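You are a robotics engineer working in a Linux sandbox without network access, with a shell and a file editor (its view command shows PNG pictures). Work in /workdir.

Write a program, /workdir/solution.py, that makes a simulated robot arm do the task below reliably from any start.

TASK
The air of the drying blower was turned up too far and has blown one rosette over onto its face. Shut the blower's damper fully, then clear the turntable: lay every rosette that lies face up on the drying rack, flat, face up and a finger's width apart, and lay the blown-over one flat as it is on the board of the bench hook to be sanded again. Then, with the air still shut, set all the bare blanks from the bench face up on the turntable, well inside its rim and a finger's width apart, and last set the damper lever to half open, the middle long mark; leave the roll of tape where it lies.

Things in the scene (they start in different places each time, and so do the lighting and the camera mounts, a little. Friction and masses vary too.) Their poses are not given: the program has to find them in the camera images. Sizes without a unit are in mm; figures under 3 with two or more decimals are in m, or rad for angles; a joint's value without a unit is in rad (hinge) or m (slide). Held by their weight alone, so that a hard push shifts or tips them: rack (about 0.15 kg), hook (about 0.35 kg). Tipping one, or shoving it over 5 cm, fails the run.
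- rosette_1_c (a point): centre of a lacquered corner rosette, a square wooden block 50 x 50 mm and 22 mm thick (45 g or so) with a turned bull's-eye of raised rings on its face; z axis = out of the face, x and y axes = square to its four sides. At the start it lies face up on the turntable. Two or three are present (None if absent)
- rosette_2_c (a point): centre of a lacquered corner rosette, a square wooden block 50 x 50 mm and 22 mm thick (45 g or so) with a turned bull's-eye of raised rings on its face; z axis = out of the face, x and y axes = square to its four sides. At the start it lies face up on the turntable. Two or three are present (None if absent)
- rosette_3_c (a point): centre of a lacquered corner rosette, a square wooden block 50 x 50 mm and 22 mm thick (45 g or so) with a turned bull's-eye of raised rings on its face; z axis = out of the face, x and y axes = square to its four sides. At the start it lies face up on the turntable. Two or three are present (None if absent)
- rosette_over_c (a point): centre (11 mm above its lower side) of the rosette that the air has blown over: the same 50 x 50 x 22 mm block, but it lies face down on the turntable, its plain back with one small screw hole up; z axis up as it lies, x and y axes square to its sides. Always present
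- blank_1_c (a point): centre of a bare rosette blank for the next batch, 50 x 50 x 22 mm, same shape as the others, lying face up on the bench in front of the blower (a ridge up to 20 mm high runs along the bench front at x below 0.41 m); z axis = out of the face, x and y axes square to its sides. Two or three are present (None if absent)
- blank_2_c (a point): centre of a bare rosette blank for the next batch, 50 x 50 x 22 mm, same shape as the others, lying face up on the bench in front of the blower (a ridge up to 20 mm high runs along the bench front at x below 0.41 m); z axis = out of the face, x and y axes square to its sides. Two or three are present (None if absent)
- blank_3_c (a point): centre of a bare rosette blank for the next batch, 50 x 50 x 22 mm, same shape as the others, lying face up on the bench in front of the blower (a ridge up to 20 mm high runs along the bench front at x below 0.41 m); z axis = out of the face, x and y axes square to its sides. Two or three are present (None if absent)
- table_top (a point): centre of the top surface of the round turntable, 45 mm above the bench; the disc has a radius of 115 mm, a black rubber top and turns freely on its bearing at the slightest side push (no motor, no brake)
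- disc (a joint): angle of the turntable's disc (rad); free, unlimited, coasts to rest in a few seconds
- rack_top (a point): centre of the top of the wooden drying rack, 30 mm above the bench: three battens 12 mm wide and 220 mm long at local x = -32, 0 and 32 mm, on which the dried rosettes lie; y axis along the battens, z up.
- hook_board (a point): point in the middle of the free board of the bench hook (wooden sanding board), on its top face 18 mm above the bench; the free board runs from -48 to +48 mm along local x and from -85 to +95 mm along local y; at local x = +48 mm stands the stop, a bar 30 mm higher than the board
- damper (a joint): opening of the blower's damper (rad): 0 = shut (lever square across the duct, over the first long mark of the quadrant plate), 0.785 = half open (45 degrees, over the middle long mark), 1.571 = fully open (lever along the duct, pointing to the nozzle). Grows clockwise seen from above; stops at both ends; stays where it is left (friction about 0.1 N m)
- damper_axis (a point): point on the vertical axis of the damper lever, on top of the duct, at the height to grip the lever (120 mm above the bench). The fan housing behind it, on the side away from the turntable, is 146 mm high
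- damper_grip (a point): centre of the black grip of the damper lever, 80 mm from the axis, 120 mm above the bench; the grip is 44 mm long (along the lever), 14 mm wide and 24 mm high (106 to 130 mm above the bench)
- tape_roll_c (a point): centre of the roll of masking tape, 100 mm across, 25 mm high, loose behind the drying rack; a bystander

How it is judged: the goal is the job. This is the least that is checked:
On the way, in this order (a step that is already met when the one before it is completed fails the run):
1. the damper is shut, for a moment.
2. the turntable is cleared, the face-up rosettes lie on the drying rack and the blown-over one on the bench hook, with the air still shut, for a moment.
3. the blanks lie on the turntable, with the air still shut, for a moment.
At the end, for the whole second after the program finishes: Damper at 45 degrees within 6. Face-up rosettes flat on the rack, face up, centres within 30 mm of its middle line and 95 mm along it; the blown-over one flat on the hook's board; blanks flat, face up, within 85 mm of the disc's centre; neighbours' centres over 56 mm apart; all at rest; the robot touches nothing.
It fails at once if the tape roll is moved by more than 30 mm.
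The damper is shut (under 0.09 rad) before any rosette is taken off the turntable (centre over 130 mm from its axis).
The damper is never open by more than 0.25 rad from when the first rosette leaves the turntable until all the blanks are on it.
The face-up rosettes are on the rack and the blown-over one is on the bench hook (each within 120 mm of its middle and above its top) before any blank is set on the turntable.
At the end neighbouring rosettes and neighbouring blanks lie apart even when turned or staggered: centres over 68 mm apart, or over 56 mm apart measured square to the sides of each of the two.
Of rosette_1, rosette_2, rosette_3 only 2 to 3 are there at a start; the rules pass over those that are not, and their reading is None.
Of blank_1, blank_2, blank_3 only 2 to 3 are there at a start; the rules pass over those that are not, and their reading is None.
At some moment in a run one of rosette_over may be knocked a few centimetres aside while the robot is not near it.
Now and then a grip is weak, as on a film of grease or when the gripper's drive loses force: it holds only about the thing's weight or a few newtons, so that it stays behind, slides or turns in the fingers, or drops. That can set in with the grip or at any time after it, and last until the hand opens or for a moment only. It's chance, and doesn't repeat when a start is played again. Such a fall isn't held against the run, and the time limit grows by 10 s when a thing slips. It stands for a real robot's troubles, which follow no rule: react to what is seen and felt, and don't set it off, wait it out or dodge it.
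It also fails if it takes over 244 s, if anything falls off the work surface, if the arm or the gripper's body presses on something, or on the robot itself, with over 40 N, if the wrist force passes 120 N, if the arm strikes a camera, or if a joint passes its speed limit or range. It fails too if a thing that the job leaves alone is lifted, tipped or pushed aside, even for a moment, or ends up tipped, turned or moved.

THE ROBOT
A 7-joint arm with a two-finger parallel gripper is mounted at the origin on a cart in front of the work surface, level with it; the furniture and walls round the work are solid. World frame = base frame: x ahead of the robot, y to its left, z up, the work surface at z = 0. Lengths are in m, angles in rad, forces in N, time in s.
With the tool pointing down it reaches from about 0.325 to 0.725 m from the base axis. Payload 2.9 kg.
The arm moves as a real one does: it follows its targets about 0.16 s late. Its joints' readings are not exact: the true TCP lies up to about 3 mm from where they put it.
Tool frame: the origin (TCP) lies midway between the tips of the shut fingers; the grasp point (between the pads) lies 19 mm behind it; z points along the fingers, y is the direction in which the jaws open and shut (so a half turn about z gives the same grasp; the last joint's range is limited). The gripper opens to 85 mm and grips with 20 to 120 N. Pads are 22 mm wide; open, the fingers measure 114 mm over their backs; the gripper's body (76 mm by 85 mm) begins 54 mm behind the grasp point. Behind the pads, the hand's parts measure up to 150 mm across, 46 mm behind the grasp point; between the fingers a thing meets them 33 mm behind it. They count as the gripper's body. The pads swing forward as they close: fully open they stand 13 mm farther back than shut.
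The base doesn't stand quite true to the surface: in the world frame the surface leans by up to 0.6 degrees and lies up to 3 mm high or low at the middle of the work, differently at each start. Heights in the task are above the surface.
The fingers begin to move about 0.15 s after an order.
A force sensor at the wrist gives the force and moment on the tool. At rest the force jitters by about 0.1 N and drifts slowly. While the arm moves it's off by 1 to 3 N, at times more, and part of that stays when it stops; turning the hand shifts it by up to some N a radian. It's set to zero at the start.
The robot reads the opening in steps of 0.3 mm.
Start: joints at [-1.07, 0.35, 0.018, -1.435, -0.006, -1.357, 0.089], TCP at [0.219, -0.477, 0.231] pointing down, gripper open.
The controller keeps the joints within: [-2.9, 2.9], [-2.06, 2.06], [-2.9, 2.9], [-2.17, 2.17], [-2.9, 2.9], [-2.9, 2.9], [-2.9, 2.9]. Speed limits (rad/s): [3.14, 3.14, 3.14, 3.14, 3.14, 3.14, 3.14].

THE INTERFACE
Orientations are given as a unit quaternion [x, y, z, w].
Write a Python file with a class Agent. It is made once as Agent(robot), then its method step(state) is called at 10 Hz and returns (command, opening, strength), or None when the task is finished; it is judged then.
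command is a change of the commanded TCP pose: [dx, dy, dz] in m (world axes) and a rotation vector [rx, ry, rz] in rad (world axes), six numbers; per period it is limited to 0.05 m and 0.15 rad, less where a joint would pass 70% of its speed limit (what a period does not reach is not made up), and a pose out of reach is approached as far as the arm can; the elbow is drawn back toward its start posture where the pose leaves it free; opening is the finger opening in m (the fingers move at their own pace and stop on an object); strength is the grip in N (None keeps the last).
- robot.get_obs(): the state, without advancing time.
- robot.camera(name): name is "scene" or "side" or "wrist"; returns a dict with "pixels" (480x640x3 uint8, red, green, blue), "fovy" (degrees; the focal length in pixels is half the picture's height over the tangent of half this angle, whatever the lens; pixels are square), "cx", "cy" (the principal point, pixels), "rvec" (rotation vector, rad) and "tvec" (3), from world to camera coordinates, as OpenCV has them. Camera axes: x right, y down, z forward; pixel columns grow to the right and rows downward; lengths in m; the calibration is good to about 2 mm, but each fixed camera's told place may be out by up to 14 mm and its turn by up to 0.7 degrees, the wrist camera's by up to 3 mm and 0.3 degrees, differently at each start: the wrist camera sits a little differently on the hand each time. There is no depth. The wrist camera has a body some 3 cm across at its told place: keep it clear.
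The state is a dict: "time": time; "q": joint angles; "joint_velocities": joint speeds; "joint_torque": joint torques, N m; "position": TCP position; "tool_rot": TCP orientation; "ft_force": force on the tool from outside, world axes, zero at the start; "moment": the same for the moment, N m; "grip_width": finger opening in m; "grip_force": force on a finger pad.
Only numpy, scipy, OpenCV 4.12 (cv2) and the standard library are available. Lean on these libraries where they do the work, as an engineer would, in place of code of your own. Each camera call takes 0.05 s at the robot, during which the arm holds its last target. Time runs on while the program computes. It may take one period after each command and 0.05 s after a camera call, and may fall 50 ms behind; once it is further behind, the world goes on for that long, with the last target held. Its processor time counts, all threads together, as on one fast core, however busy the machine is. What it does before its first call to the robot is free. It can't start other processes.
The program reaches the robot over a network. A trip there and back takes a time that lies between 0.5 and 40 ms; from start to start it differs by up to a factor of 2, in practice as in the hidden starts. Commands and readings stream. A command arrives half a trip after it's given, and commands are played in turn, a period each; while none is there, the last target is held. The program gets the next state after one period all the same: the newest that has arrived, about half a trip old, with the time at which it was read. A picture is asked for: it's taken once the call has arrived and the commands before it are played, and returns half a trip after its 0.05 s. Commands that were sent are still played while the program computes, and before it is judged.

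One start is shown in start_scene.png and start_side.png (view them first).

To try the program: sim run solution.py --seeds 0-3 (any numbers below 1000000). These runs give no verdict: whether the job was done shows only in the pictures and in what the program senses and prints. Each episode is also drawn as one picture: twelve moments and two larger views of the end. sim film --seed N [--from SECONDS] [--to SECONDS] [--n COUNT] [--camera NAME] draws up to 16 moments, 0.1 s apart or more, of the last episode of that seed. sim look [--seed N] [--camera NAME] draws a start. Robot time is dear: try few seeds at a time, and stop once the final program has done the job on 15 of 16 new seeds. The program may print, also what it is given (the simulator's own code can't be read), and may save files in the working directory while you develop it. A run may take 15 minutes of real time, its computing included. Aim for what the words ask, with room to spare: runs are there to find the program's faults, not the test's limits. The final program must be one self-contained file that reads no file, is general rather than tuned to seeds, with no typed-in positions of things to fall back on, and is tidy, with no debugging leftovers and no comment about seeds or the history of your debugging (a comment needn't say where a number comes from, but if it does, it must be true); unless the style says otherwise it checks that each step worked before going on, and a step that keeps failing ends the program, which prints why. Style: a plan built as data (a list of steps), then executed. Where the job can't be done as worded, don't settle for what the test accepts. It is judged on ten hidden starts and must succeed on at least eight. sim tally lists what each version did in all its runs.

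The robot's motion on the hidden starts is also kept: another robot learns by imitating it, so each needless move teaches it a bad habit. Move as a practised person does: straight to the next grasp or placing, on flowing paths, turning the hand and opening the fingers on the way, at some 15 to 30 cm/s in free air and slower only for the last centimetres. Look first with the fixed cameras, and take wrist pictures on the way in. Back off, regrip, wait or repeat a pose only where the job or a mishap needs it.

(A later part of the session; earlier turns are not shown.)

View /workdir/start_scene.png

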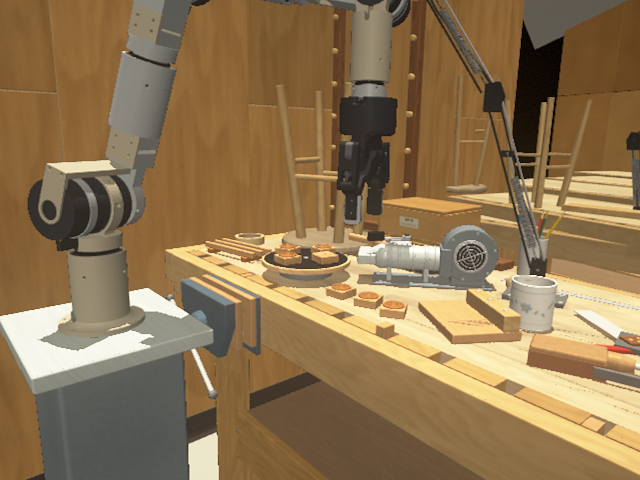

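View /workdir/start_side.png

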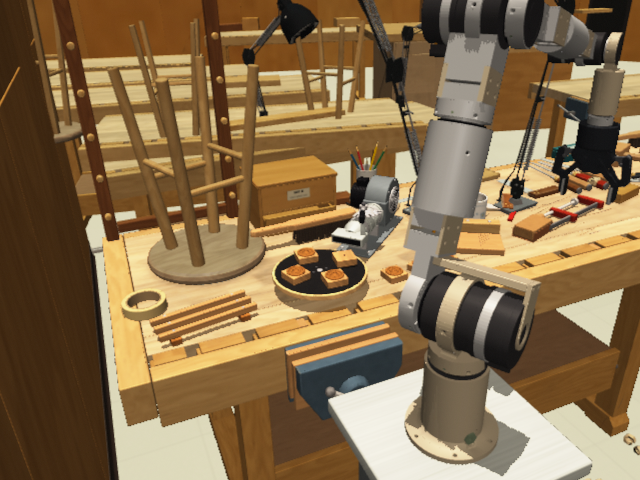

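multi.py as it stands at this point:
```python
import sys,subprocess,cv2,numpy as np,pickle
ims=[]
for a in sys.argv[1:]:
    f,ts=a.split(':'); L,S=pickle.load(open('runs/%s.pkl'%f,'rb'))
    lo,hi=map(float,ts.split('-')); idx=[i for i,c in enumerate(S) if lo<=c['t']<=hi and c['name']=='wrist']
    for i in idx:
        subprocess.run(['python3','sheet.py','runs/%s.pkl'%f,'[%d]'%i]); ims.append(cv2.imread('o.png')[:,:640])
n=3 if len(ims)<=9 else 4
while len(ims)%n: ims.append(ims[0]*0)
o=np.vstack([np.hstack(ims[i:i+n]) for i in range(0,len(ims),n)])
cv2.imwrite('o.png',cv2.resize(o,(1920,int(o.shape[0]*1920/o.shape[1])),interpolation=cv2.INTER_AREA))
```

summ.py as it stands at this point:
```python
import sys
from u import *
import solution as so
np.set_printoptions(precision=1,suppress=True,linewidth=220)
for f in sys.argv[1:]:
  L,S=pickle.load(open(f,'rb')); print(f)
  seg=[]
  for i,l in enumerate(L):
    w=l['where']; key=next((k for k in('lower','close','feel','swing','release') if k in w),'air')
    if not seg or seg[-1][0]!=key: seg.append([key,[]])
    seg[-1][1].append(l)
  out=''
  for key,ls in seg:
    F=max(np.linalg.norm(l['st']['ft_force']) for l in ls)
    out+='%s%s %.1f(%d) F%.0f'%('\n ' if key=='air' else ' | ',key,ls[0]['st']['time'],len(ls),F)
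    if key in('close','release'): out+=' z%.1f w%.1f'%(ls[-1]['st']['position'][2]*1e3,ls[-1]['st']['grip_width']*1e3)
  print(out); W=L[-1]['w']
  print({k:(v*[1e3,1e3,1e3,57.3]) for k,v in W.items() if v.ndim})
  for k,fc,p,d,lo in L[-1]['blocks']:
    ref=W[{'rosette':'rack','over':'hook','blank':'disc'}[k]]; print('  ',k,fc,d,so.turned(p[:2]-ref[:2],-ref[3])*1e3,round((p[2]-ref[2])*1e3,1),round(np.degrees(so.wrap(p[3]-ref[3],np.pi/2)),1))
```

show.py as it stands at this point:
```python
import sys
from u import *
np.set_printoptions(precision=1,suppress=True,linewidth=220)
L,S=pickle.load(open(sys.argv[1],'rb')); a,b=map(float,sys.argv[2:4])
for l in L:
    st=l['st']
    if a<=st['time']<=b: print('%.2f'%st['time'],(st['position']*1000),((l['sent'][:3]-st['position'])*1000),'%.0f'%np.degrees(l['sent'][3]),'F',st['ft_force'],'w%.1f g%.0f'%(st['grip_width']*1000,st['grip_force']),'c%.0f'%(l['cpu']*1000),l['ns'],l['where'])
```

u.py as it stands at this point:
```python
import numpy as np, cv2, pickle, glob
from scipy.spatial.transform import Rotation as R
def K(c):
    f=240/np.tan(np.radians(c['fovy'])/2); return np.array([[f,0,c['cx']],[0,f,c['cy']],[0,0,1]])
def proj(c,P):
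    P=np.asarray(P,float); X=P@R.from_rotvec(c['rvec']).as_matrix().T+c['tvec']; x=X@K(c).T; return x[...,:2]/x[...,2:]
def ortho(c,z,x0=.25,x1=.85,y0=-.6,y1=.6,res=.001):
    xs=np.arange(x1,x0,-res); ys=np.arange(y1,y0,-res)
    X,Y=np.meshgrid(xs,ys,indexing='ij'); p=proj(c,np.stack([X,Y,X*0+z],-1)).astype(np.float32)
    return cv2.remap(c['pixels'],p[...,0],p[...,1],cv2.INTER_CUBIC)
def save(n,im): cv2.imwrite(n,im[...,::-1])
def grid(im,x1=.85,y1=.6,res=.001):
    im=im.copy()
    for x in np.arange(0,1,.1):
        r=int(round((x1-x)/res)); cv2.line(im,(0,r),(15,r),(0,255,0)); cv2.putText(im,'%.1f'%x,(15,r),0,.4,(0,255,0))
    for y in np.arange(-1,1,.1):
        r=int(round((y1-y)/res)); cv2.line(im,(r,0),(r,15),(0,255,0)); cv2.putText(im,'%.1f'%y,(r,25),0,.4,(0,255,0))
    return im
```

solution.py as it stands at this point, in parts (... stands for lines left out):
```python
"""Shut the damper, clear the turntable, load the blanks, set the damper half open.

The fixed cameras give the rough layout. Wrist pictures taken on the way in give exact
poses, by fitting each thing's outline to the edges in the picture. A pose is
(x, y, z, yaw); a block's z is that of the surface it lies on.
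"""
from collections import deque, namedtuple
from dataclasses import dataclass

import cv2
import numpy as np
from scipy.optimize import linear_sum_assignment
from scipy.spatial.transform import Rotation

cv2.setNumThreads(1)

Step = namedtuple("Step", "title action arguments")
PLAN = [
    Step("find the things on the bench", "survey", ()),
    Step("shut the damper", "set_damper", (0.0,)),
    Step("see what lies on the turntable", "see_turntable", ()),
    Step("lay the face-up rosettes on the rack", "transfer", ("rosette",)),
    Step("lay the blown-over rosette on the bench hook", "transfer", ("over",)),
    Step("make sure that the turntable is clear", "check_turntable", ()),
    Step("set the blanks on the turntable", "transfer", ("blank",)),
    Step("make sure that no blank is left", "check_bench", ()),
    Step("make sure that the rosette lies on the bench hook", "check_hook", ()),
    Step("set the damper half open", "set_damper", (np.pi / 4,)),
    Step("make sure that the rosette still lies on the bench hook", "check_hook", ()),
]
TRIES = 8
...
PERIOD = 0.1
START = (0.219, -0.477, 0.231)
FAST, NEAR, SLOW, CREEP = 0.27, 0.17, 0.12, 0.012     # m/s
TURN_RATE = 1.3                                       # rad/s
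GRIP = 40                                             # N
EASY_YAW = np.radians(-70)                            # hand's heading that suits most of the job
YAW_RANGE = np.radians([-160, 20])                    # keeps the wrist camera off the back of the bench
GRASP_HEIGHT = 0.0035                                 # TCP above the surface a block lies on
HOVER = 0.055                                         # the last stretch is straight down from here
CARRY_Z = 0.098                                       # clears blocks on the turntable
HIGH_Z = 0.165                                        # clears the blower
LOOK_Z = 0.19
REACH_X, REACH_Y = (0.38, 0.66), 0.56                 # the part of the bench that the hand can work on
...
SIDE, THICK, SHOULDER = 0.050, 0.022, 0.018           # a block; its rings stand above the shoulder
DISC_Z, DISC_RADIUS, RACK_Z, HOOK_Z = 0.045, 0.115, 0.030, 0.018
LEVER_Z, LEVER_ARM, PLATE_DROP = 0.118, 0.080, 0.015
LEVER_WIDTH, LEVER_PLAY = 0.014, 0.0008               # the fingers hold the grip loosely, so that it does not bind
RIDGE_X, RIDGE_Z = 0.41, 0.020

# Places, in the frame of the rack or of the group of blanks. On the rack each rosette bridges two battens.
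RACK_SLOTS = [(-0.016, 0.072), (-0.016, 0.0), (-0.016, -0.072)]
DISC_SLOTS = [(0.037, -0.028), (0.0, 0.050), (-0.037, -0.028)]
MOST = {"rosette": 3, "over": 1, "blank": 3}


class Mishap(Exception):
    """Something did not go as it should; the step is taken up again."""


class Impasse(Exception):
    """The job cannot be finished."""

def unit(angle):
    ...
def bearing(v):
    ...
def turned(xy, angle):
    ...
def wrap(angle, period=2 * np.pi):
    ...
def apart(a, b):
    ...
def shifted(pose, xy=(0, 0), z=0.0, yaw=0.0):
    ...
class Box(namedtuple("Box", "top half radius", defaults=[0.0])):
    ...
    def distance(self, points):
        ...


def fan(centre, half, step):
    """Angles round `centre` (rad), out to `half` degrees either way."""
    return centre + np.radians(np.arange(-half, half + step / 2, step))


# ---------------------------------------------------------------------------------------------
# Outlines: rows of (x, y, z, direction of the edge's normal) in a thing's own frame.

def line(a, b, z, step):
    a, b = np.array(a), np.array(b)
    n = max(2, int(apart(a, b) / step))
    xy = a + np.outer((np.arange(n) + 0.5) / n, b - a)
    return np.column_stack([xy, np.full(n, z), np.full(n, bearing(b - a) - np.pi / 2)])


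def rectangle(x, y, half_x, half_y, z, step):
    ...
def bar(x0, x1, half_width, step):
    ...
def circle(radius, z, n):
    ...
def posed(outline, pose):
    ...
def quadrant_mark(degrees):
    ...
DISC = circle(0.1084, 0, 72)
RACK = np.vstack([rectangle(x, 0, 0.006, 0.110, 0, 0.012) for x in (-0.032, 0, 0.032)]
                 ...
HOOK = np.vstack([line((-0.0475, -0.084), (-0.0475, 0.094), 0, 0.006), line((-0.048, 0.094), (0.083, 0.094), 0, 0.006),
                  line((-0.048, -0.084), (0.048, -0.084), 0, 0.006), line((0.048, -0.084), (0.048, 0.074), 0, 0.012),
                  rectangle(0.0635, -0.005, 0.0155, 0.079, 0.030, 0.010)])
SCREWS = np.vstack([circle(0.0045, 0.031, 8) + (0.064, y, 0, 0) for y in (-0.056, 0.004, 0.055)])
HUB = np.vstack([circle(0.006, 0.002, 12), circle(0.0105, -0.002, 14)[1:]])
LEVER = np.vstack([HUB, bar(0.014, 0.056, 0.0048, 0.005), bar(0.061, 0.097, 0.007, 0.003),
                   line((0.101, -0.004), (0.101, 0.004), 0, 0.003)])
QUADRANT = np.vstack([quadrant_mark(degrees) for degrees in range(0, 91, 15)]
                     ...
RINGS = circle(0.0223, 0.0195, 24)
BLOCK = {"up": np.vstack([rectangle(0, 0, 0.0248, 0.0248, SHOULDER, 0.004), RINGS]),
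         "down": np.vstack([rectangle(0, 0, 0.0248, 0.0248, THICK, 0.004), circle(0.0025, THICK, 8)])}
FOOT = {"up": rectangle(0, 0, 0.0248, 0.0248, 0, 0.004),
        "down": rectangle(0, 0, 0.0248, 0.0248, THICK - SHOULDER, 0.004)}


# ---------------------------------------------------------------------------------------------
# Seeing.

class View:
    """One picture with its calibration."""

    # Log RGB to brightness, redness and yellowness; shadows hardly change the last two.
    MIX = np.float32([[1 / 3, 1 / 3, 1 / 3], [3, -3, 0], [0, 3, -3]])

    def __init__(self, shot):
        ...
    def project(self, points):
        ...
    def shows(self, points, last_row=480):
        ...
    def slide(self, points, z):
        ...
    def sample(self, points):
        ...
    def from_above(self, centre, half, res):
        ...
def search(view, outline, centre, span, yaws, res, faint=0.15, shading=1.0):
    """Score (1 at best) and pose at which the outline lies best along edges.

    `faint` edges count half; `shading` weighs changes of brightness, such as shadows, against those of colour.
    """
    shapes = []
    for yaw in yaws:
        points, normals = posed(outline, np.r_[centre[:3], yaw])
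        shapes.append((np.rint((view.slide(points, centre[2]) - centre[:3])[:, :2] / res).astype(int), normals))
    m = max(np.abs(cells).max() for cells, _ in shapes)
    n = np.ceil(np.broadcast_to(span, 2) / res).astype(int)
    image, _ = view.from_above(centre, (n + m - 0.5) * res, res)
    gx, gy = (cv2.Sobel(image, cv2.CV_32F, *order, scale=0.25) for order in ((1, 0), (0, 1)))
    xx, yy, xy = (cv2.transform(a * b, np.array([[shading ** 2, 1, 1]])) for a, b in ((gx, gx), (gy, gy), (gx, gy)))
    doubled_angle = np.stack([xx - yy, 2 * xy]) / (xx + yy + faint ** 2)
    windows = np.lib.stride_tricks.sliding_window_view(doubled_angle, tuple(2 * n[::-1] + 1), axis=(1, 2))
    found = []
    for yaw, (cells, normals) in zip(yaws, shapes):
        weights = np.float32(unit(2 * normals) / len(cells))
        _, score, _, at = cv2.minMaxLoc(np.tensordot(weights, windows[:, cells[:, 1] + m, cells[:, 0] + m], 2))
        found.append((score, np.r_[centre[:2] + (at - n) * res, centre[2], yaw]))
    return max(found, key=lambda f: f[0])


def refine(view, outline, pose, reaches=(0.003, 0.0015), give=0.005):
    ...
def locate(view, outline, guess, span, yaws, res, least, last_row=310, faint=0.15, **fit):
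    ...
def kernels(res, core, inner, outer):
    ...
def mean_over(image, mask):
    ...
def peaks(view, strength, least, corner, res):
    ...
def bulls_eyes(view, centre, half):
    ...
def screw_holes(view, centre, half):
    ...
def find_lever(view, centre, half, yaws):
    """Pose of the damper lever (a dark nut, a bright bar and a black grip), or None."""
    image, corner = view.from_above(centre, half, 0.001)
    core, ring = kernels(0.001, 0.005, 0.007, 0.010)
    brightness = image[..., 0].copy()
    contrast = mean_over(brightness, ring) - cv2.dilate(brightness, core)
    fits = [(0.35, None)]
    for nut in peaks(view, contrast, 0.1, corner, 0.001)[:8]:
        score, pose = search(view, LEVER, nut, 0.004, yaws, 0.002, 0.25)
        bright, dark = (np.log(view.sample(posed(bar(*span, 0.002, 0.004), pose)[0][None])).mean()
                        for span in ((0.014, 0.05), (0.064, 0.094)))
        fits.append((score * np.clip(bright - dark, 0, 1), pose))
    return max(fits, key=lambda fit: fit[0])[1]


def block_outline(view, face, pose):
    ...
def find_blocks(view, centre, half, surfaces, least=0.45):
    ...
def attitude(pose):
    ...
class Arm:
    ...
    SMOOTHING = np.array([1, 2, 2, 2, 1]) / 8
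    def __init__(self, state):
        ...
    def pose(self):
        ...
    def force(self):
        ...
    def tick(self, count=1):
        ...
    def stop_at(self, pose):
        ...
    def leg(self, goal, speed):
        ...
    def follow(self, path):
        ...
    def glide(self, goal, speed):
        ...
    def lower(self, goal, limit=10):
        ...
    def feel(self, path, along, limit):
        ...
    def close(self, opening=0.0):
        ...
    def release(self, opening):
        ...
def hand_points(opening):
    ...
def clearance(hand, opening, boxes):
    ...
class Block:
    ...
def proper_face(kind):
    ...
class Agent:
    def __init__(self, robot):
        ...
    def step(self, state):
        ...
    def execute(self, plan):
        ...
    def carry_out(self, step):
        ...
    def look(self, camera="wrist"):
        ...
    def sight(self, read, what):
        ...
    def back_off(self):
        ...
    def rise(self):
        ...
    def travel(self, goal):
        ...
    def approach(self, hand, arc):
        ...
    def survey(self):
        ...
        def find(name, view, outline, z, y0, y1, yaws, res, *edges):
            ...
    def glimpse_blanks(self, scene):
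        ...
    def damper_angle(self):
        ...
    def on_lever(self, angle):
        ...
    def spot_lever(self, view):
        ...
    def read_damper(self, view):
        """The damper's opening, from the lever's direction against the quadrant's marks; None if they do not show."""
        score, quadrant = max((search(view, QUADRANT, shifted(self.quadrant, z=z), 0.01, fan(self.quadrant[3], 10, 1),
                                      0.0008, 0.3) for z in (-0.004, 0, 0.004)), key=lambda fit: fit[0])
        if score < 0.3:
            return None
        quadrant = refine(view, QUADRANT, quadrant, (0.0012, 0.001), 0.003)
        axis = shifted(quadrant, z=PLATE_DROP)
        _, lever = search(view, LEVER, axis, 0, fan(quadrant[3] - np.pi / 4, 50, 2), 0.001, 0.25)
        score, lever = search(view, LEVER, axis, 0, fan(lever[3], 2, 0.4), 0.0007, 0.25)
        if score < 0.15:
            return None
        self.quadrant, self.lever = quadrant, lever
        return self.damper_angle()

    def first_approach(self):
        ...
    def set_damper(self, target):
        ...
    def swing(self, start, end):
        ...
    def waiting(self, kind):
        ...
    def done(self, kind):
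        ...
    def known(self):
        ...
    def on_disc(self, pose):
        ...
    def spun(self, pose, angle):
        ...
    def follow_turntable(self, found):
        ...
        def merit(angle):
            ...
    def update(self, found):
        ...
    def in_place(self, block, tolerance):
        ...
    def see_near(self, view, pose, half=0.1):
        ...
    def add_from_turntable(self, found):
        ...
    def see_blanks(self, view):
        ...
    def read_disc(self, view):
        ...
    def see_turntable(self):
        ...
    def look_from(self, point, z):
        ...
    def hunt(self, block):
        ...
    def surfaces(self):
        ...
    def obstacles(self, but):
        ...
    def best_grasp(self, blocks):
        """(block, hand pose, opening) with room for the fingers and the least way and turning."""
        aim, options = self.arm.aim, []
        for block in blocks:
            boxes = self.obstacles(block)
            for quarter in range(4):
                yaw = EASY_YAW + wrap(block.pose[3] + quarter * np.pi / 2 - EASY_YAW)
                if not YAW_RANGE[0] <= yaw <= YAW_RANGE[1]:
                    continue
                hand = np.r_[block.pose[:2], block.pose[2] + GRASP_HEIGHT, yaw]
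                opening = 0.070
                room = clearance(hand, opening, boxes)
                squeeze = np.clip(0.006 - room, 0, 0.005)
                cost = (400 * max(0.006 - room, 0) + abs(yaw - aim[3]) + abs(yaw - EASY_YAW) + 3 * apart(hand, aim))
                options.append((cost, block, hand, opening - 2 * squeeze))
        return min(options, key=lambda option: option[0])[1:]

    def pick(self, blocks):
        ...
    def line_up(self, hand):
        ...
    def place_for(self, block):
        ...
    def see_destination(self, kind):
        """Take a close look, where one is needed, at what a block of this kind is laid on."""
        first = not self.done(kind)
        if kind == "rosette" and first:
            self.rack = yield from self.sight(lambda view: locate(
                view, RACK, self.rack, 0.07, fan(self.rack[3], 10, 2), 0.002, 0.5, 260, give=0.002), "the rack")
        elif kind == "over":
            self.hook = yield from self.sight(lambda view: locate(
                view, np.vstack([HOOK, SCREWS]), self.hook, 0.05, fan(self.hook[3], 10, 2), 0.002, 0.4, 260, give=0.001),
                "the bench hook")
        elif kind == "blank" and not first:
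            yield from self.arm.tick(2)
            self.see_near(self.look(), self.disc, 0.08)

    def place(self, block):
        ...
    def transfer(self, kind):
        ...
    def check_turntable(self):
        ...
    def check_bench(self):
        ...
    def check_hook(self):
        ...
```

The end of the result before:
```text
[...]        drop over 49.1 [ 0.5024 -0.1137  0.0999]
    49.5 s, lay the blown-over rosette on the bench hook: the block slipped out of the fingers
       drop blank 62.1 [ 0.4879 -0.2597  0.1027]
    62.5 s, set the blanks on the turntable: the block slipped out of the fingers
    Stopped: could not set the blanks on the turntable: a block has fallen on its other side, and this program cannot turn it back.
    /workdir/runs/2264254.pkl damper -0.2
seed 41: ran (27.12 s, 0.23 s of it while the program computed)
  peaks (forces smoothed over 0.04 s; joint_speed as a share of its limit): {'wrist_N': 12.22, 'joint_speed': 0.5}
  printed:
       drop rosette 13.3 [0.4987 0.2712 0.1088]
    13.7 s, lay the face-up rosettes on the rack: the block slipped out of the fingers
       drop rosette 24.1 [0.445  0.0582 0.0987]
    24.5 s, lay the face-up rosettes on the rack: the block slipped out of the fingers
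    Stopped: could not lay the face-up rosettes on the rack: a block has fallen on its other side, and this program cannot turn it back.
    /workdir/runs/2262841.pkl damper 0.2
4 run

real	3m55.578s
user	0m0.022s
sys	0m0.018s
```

```bash
cd /workdir; python3 multi.py 2262924:13.5-15.5 2262955:13.3-15.4 2264254:25.6-27.5 2264254:30-31.5 2264254:36-39 2264254:62.6-65 2262841:13.8-15.5 2262841:24.6-27
```

View /workdir/o.png

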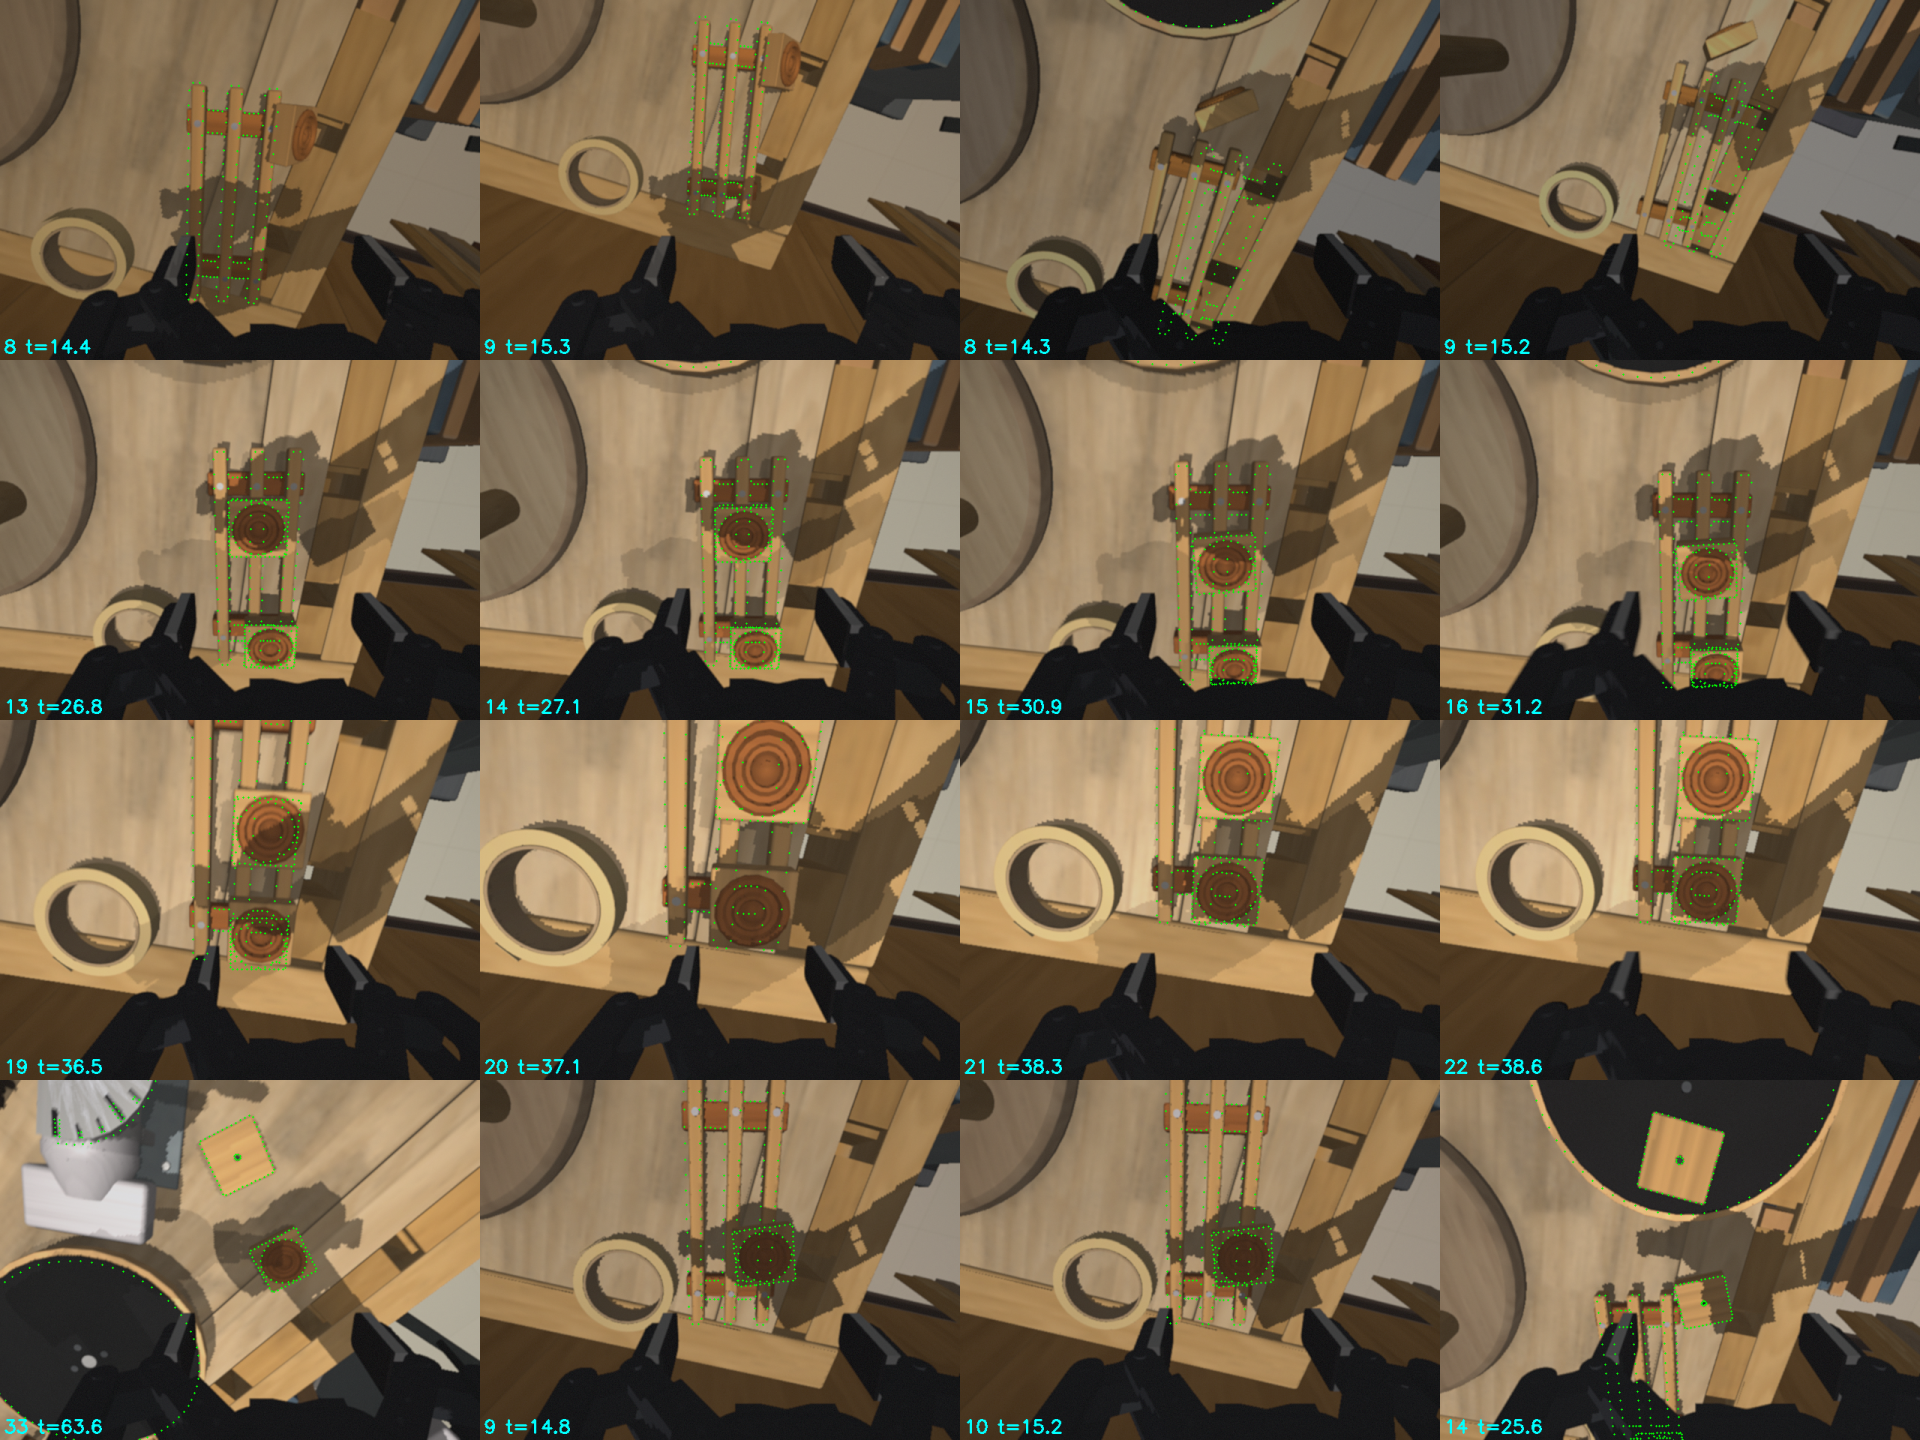

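```bash
cd /workdir; cat > weak.py <<'E'
import sys,pickle,numpy as np
n=0
for f in sys.argv[1:]:
    L,S=pickle.load(open(f,'rb')); k=0; cur=[]
    for l in L+[dict(where='',op=1,st=L[-1]['st'])]:
        if l['op']==0 and ('place' in l['where']): cur.append(l)
        elif cur:
            n+=1; g=np.array([c['st']['grip_force'] for c in cur])
            if g.min()<25: print(f,round(cur[0]['st']['time'],1),' '.join('%.0f'%x for x in g))
            cur=[]
print(n,'carries')
E
python3 weak.py runs0/* runs1/* runs/*; python3 summ.py runs/2264254.pkl | head -5;python3 show.py runs/2264254.pkl 4 7.8|cut -c1-130
```

```text
runs0/2240599.pkl 41.0 44 6 3 3 2 0
runs0/2243972.pkl 47.9 44 7 3 2 2 0
runs0/2244173.pkl 19.2 42 18 13 12 12 12 12 12 12 12 12 12 12 12 12 12 12 12 12 12 12 12 12 12 12 12 12 12
runs1/2252747.pkl 44.5 44 44 44 33 4 48 48 48 48 48 48 48 48 48 48 48
runs1/2254779.pkl 27.3 43 43 43 41 41 41 41 41 41 41 41 41 41 41 41 41 41 41 41 41 41 41 41 41 17 4 48 48 48 48 48 48 48 48 48
runs1/2254779.pkl 40.9 44 7 1 1 1 0
runs1/2254791.pkl 19.9 43 43 43 41 41 41 41 41 41 41 41 41 41 41 41 41 41 41 41 41 41 41 41 41 41 41 41 41 41 41 41 42 19 14 14
runs1/2254791.pkl 47.6 43 19 16 16 16 16 16 16 16 16 16 16 16 16 16 16 16 16 16 16 16 16 16 16 16 16 16 16 16 16
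runs1/2254929.pkl 26.1 43 33 1 1 1 0
runs1/2254929.pkl 29.9 42 20 7 7 7 7 7 7 7 7 7 7 7 7 7 7 7 7 7 7 7 7 7 7 7 7 7 7 7 7 7 7 7 7 7 7 7 7 7 7 7
runs/2262841.pkl 11.6 42 22 18 17 17 17 17 17 17 17 17 17 17 18 18 18 18 18 18 0 0
runs/2262841.pkl 23.2 43 43 43 42 42 42 42 41 41 41 41 0 0
runs/2262924.pkl 11.8 42 42 42 41 41 41 41 41 41 41 41 41 41 41 0 0
runs/2262955.pkl 11.9 42 42 42 41 41 41 41 41 41 41 41 0 0
runs/2264254.pkl 11.8 42 42 42 41 41 41 41 41 0 0
runs/2264254.pkl 23.8 43 43 43 41 41 41 41 41 41 41 41 41 41 41 41 41 0 0
runs/2264254.pkl 28.8 42 42 42 42 42 42 6 4 2
runs/2264254.pkl 47.8 43 43 43 42 42 42 42 42 42 42 42 42 42 42 42 0 0
runs/2264254.pkl 53.4 45 17 13 9 11 13 13 13 13 13 13 13 13 13 13 13 13 13 13 13 13 13 13 13 13 13 13 13 13 13 13 13 13 13 13 13 13 13 13 13
runs/2264254.pkl 60.9 43 43 43 43 43 43 43 43 43 43 43 43 43 43 0 0
89 carries
runs/2264254.pkl

 air 0.0(26) F3 | lower 3.2(10) F2 | close 4.2(5) F2 z107.6 w16.0 | swing 4.7(20) F14 | feel 6.7(6) F2 | release 7.3(3) F9 z107.9 w16.9
 air 7.6(25) F2 | lower 10.3(10) F2 | close 11.3(5) F6 z46.1 w49.3
 air 11.8(10) F7 | release 12.8(5) F1 z101.7 w43.4
4.00 [ 617.1 -123.7  119.9] [  0.    0.7 -11.4] -37 F [ 0.2  0.3 -0.2] w45.1 g0 c0 5 carry_out/set_damper/lower/follow
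4.10 [ 617.  -123.8  114.7] [ 0.1  0.8 -6.9] -37 F [ 0.2  0.1 -0.6] w45.1 g0 c0 5 carry_out/set_damper/lower/follow
4.20 [ 616.7 -124.5  111.4] [ 0.4  1.6 -3.5] -37 F [ 0.3 -0.  -0.5] w45.1 g0 c0 5 carry_out/set_damper/close
4.30 [ 616.5 -125.5  109.5] [ 0.6  2.6 -1.7] -37 F [ 0.3 -0.2  0.1] w45.1 g0 c0 5 carry_out/set_damper/close
4.40 [ 616.2 -126.   108.6] [ 0.9  3.1 -0.8] -37 F [ 0.5 -0.5  0.4] w43.7 g0 c0 5 carry_out/set_damper/close
4.50 [ 616.3 -124.2  108. ] [ 0.8  1.3 -0.2] -37 F [ 0.4 -0.1  0.2] w29.1 g0 c0 5 carry_out/set_damper/close
4.60 [ 615.7 -123.6  107.6] [1.4 0.7 0.2] -37 F [ 0.1 -1.6  0.7] w16.0 g1 c0 5 carry_out/set_damper/close
4.70 [ 615.2 -123.4  107.1] [ 1.5 -0.2  0.7] -36 F [ 0.1 -1.3  0.7] w15.7 g1 c0 5 carry_out/set_damper/swing/follow
4.80 [ 615.  -123.3  106.8] [ 0.2 -2.5  1. ] -34 F [ 0.2 -1.1  0.3] w15.7 g0 c0 5 carry_out/set_damper/swing/follow
4.90 [ 614.8 -123.3  106.7] [-1.8 -6.4  1.1] -31 F [ 0.1 -0.6  0.4] w15.7 g0 c0 5 carry_out/set_damper/swing/follow
5.00 [ 614.5 -123.4  106.7] [ -4.4 -11.8   1.1] -26 F [ 0.2 -0.5 -0.3] w15.7 g0 c0 5 carry_out/set_damper/swing/follow
5.10 [ 614.6 -124.1  106.6] [ -7.3 -17.4   1.2] -21 F [-1.3  0.7  0.7] w15.7 g3 c0 5 carry_out/set_damper/swing/follow
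5.20 [ 612.6 -126.9  106.5] [ -7.6 -21.3   1.4] -16 F [-4.9  0.2  8.6] w15.7 g9 c0 5 carry_out/set_damper/swing/follow
5.30 [ 609.3 -132.3  106.4] [ -6.  -22.7   1.4] -11 F [-6.3  2.5 10.6] w15.7 g8 c0 5 carry_out/set_damper/swing/follow
5.40 [ 606.2 -138.1  106.5] [ -3.9 -23.9   1.3] -6 F [-8.3  2.5 11.1] w15.7 g9 c0 5 carry_out/set_damper/swing/follow
5.50 [ 603.5 -145.1  106.3] [ -1.7 -23.8   1.5] -1 F [-6.6  2.2  9.6] w15.7 g6 c0 5 carry_out/set_damper/swing/follow
5.60 [ 601.8 -152.4  105.8] [  0.1 -23.5   2. ] 4 F [-5.7  1.9  6.8] w15.7 g4 c0 5 carry_out/set_damper/swing/follow
5.70 [ 601.1 -159.8  105.4] [  1.7 -23.2   2.4] 9 F [-6.4  1.6  2.1] w15.7 g3 c0 5 carry_out/set_damper/swing/follow
5.80 [ 600.4 -166.9  105.5] [  3.8 -22.9   2.3] 14 F [-4.1  2.1 -1.6] w15.7 g2 c0 5 carry_out/set_damper/swing/follow
5.90 [ 600.1 -173.9  105.6] [  6.1 -22.7   2.2] 19 F [-2.6  1.2 -1.7] w15.7 g3 c0 5 carry_out/set_damper/swing/follow
6.00 [ 600.5 -181.1  105.6] [  8.3 -22.    2.2] 24 F [-3.2  1.7 -1.8] w15.7 g2 c0 5 carry_out/set_damper/swing/follow
6.10 [ 602.6 -188.6  106.2] [  8.8 -20.1   1.6] 29 F [-1.6  1.4 -0.5] w15.7 g1 c0 5 carry_out/set_damper/swing
6.20 [ 604.7 -195.2  106.3] [  8.7 -17.4   1.5] 32 F [-1.8  1.5 -0.6] w15.7 g1 c0 5 carry_out/set_damper/swing
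6.30 [ 607.  -201.6  106.4] [  7.7 -13.3   1.5] 34 F [-1.9  1.2 -0.8] w15.7 g1 c0 5 carry_out/set_damper/swing
6.40 [ 609.5 -207.5  106.4] [ 5.7 -8.1  1.4] 34 F [ 0.1  1.  -0.2] w15.7 g1 c0 5 carry_out/set_damper/swing
6.50 [ 611.5 -211.5  106.5] [ 3.7 -4.1  1.3] 34 F [ 0.8  0.6 -0.7] w15.7 g1 c0 5 carry_out/set_damper/swing
6.60 [ 612.5 -213.1  106.4] [ 2.7 -2.5  1.5] 34 F [-1.1  1.  -0.3] w15.7 g1 c0 5 carry_out/set_damper/swing
6.70 [ 613.5 -214.5  106.7] [ 2.1 -1.8  1.1] 35 F [-0.7  0.8 -0.9] w15.7 g1 c0 5 carry_out/set_damper/feel
6.80 [ 614.3 -216.3  107.5] [ 2.  -0.8  0.3] 36 F [ 0.   0.4 -0.9] w15.7 g1 c0 5 carry_out/set_damper/feel
6.90 [ 614.7 -217.   108. ] [ 2.3 -1.1 -0.1] 36 F [-1.2  0.3 -0.7] w15.7 g1 c0 5 carry_out/set_damper/feel
7.00 [ 615.1 -217.5  108. ] [ 2.6 -1.5 -0.1] 37 F [-1.3  0.1 -0.9] w15.7 g1 c0 5 carry_out/set_damper/feel
7.10 [ 615.8 -218.5  108. ] [ 2.6 -1.4 -0.2] 38 F [-1.   0.4 -0.8] w15.7 g1 c0 5 carry_out/set_damper/feel
7.20 [ 616.3 -219.3  107.9] [ 2.7 -1.4 -0.1] 39 F [-2.1  0.9 -0.4] w15.7 g1 c0 5 carry_out/set_damper/feel
7.30 [ 616.4 -219.2  107.9] [ 1.3 -0.8 -0. ] 38 F [-5.3  2.5  1.2] w15.7 g2 c0 5 carry_out/set_damper/release
7.40 [ 616.4 -219.   107.8] [ 1.3 -0.9  0.1] 38 F [-7.3  3.5  2.7] w15.7 g4 c0 5 carry_out/set_damper/release
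7.50 [ 616.8 -219.2  107.9] [ 0.9 -0.7 -0. ] 38 F [-0.3 -0.2 -1. ] w16.9 g0 c0 5 carry_out/set_damper/release
7.60 [ 618.2 -220.2  108.8] [-0.5  0.3  0.8] 38 F [0.3 0.2 0. ] w31.5 g0 c0 5 carry_out/set_damper/glide/follow
7.70 [ 617.7 -220.8  108.9] [0.  0.9 5.8] 38 F [0.3 0.2 0.1] w44.5 g0 c0 5 carry_out/set_damper/glide/follow
7.80 [ 617.5 -221.8  109.2] [ 0.2  1.9 14.1] 38 F [ 0.   0.2 -0.3] w45.1 g0 c0 5 carry_out/set_damper/glide/follow
```

```bash
cd /workdir; mv runs runs2; python3 - <<'E'
exec(open('ed.py').read())
rep('''

# ---------------------------------------------------------------------------------------------
# Moving.''','''

def centre_height(lean):
    """Height of a block's centre above its lowest edge when it is tipped by this angle."""
    return (SIDE * abs(np.sin(lean)) + THICK * abs(np.cos(lean))) / 2


def tipped_outline(view, pose, lean):
    """The edges that the camera sees of a block tipped about its y axis, as they appear at the height of its centre."""
    centre = pose[:3] + (0, 0, centre_height(lean))
    axes = Rotation.from_euler("ZY", [pose[3], lean]).as_matrix().T * [[SIDE / 2], [SIDE / 2], [SHOULDER / 2]]
    edges = []
    for k in range(3):
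        for u, v in product((axes[k - 1], -axes[k - 1]), (axes[k - 2], -axes[k - 2])):
            if any(normal @ (view.eye - centre - normal) > 0.12 * np.linalg.norm(normal) * view.eye[2] for normal in (u, v)):
                a, b = (view.slide(centre + u + v + end, centre[2]) - centre for end in (axes[k], -axes[k]))
                edges.append(line(a[:2], b[:2], 0, 0.004))
    return np.vstack(edges), centre


def find_tipped_block(view, spot, surfaces, taken):
    """(lean, pose) of a block near `spot` that leans on something or stands on edge, or None."""
    def fit(lean, pose, span):
        outline, centre = tipped_outline(view, pose, lean)
        score, at = search(view, outline, centre, span, [0], 0.002, 0.2, 0.6)
        return score, lean, np.r_[at[:2], pose[2:]]

    fits = []
    for xy in spot[:2] + 0.06 * np.array(list(product((-1, 0, 1), repeat=2))):
        z = max(s.top[2] for s in surfaces[:2] if s.distance(xy) < 0)
        for lean, half_turn in ((0.45, 180), (0.8, 180), (np.pi / 2, 90)):
            fits.append(max((fit(lean, np.r_[xy, z, yaw], 0.032) for yaw in fan(0, half_turn, 15)[1:]), key=first))
    best = (0.0, None, None)
    for found in sorted((f for f in fits if all(apart(f[2], p) > 0.03 for p in taken)), key=first)[-6:]:
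        for step in (0.12, 0.06, 0.03):
            _, lean, pose = found
            found = max((fit(min(lean + a, np.pi / 2), shifted(pose, yaw=b), 0.006)
                         for a, b in product((-step, 0, step), repeat=2)), key=first)
        if DBG is not None: DBG.append(found)
        best = max(best, found, key=first)
    return best[1:] if best[0] > 0.5 else None
DBG=None


# ---------------------------------------------------------------------------------------------
# Moving.''')
rep("from dataclasses import dataclass\n","from dataclasses import dataclass\nfrom itertools import product\nfrom operator import itemgetter\n")
rep("class Mishap(","first = itemgetter(0)\n\n\nclass Mishap(")
s=s.replace("key=lambda fit: fit[0]","key=first").replace("key=lambda f: f[0]","key=first").replace("key=lambda option: option[0]","key=first")
rep("        first = not self.done(kind)\n        if kind == \"rosette\" and first:","        if kind == \"rosette\" and not self.done(kind):")
rep('kind == "blank" and not first:','kind == "blank" and self.done(kind):')
done()
E
cat > t12.py <<'E'
from u import *
from solution import *
import solution as so,time
np.set_printoptions(precision=0,suppress=True,linewidth=250)
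ims=[]
for f,idx in (('2262924',(8,9,10)),('2262955',(8,9,10)),('2264254',(13,33)),('2262841',(14,))):
    L,S=pickle.load(open('runs2/%s.pkl'%f,'rb'))
    for i in idx:
        l=next(l for l in L if l['ns']>i);A=Agent(None);A.__dict__.update(l['w']);v=View(S[i]);spot=S[i]['st']['position']
        so.DBG=[];t=time.time();r=find_tipped_block(v,spot,A.surfaces(),[b[2] for b in l['blocks'] if not b[4]])
        so.DBG.sort(key=first,reverse=True)
        print(f,i,'%.1fs'%(time.time()-t),[(round(a,2),round(b*57.3),c*[1e3,1e3,1e3,57.3]) for a,b,c in so.DBG[:4]])
        im=S[i]['pixels'].copy();o,c=tipped_outline(v,so.DBG[0][2],so.DBG[0][1])
        for u in v.project(o[:,:3]+c): cv2.circle(im,tuple(u.round().astype(int)),1,(0,255,0),-1)
        ims.append(im)
save('o.png',np.vstack([np.hstack(ims[i:i+3]) for i in (0,3,6)]))
E
OMP_NUM_THREADS=1 python3 t12.py | sed 's/array//g;s/\.,/,/g;s/  */ /g'
```

View /workdir/o.png

```text
2262924 8 1.1s [(0.72, 85, ([467, 262, -2, 15.])), (0.65, 88, ([447, 336, -2, 13.])), (0.64, 88, ([461, 278, -2, 13.])), (0.62, 85, ([489, 294, -2, 15.]))]
2262924 9 1.0s [(0.77, 83, ([489, 295, -2, 13.])), (0.75, 87, ([459, 287, -2, 13.])), (0.64, 90, ([471, 359, -2, 12.])), (0.6, 90, ([443, 351, -2, 15.]))]
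2262924 10 1.2s [(0.65, 90, ([462, 268, -2, 13.])), (0.59, 81, ([498, 260, -2, 13.])), (0.52, 34, ([474, 288, -2, -78.])), (0.52, 34, ([474, 288, -2, -78.]))]
2262955 8 1.0s [(0.81, 87, ([466, 176, -5, -48.])), (0.7, 88, ([484, 266, -5, 3.])), (0.62, 90, ([482, 282, -5, 5.])), (0.59, 90, ([454, 264, -5, 5.]))]
2262955 9 0.9s [(0.76, 85, ([484, 277, -5, 5.])), (0.76, 85, ([484, 277, -5, 5.])), (0.72, 90, ([452, 275, -5, 5.])), (0.72, 90, ([452, 275, -5, 5.]))]
2262955 10 0.9s [(0.77, 90, ([466, 176, -5, -48.])), (0.58, 88, ([458, 238, -5, 3.])), (0.52, 54, ([456, 188, -5, 132.])), (0.52, 54, ([456, 188, -5, 132.]))]
2264254 13 1.3s [(0.59, 85, ([491, 334, -4, 5.])), (0.59, 88, ([483, 240, -4, 95.])), (0.57, 22, ([473, 346, -4, -83.])), (0.56, 88, ([519, 374, -4, -2.]))]
2264254 33 0.9s [(0.51, 85, ([ 582, -121, -4, 35.])), (0.43, 22, ([ 410, -215, -4, 178.])), (0.41, 78, ([474, -49, -4, 47.])), (0.41, 46, ([ 404, -217, -4, 180.]))]
2262841 14 1.0s [(0.69, 81, ([492, 248, 2, 13.])), (0.58, 87, ([496, 224, 2, 13.])), (0.39, 26, ([496, 138, 2, 88.])), (0.38, 48, ([496, 144, 2, 95.]))]
```

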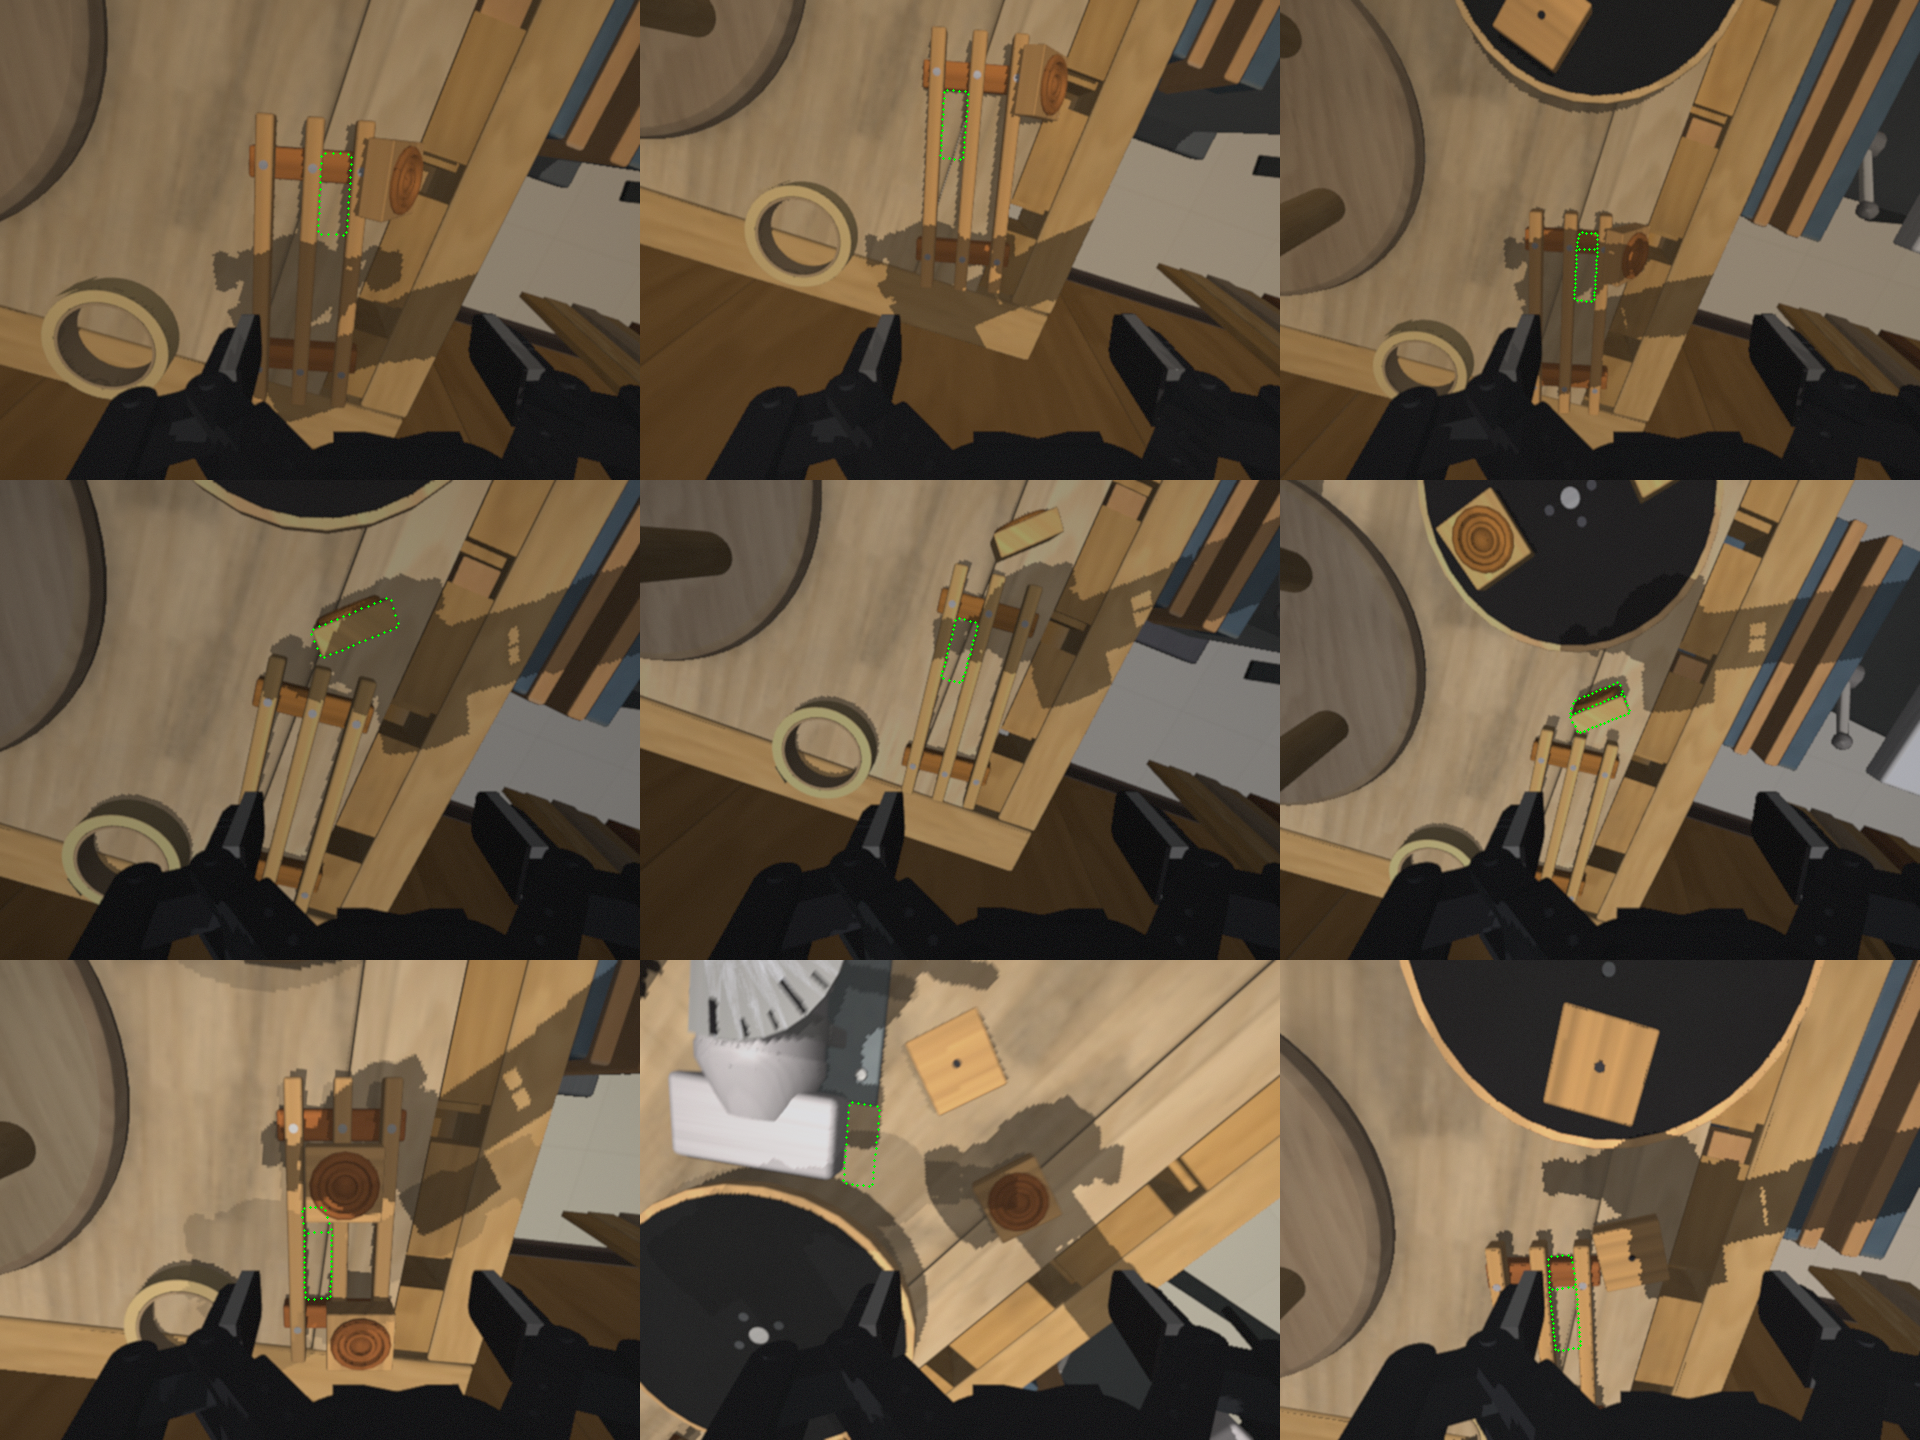

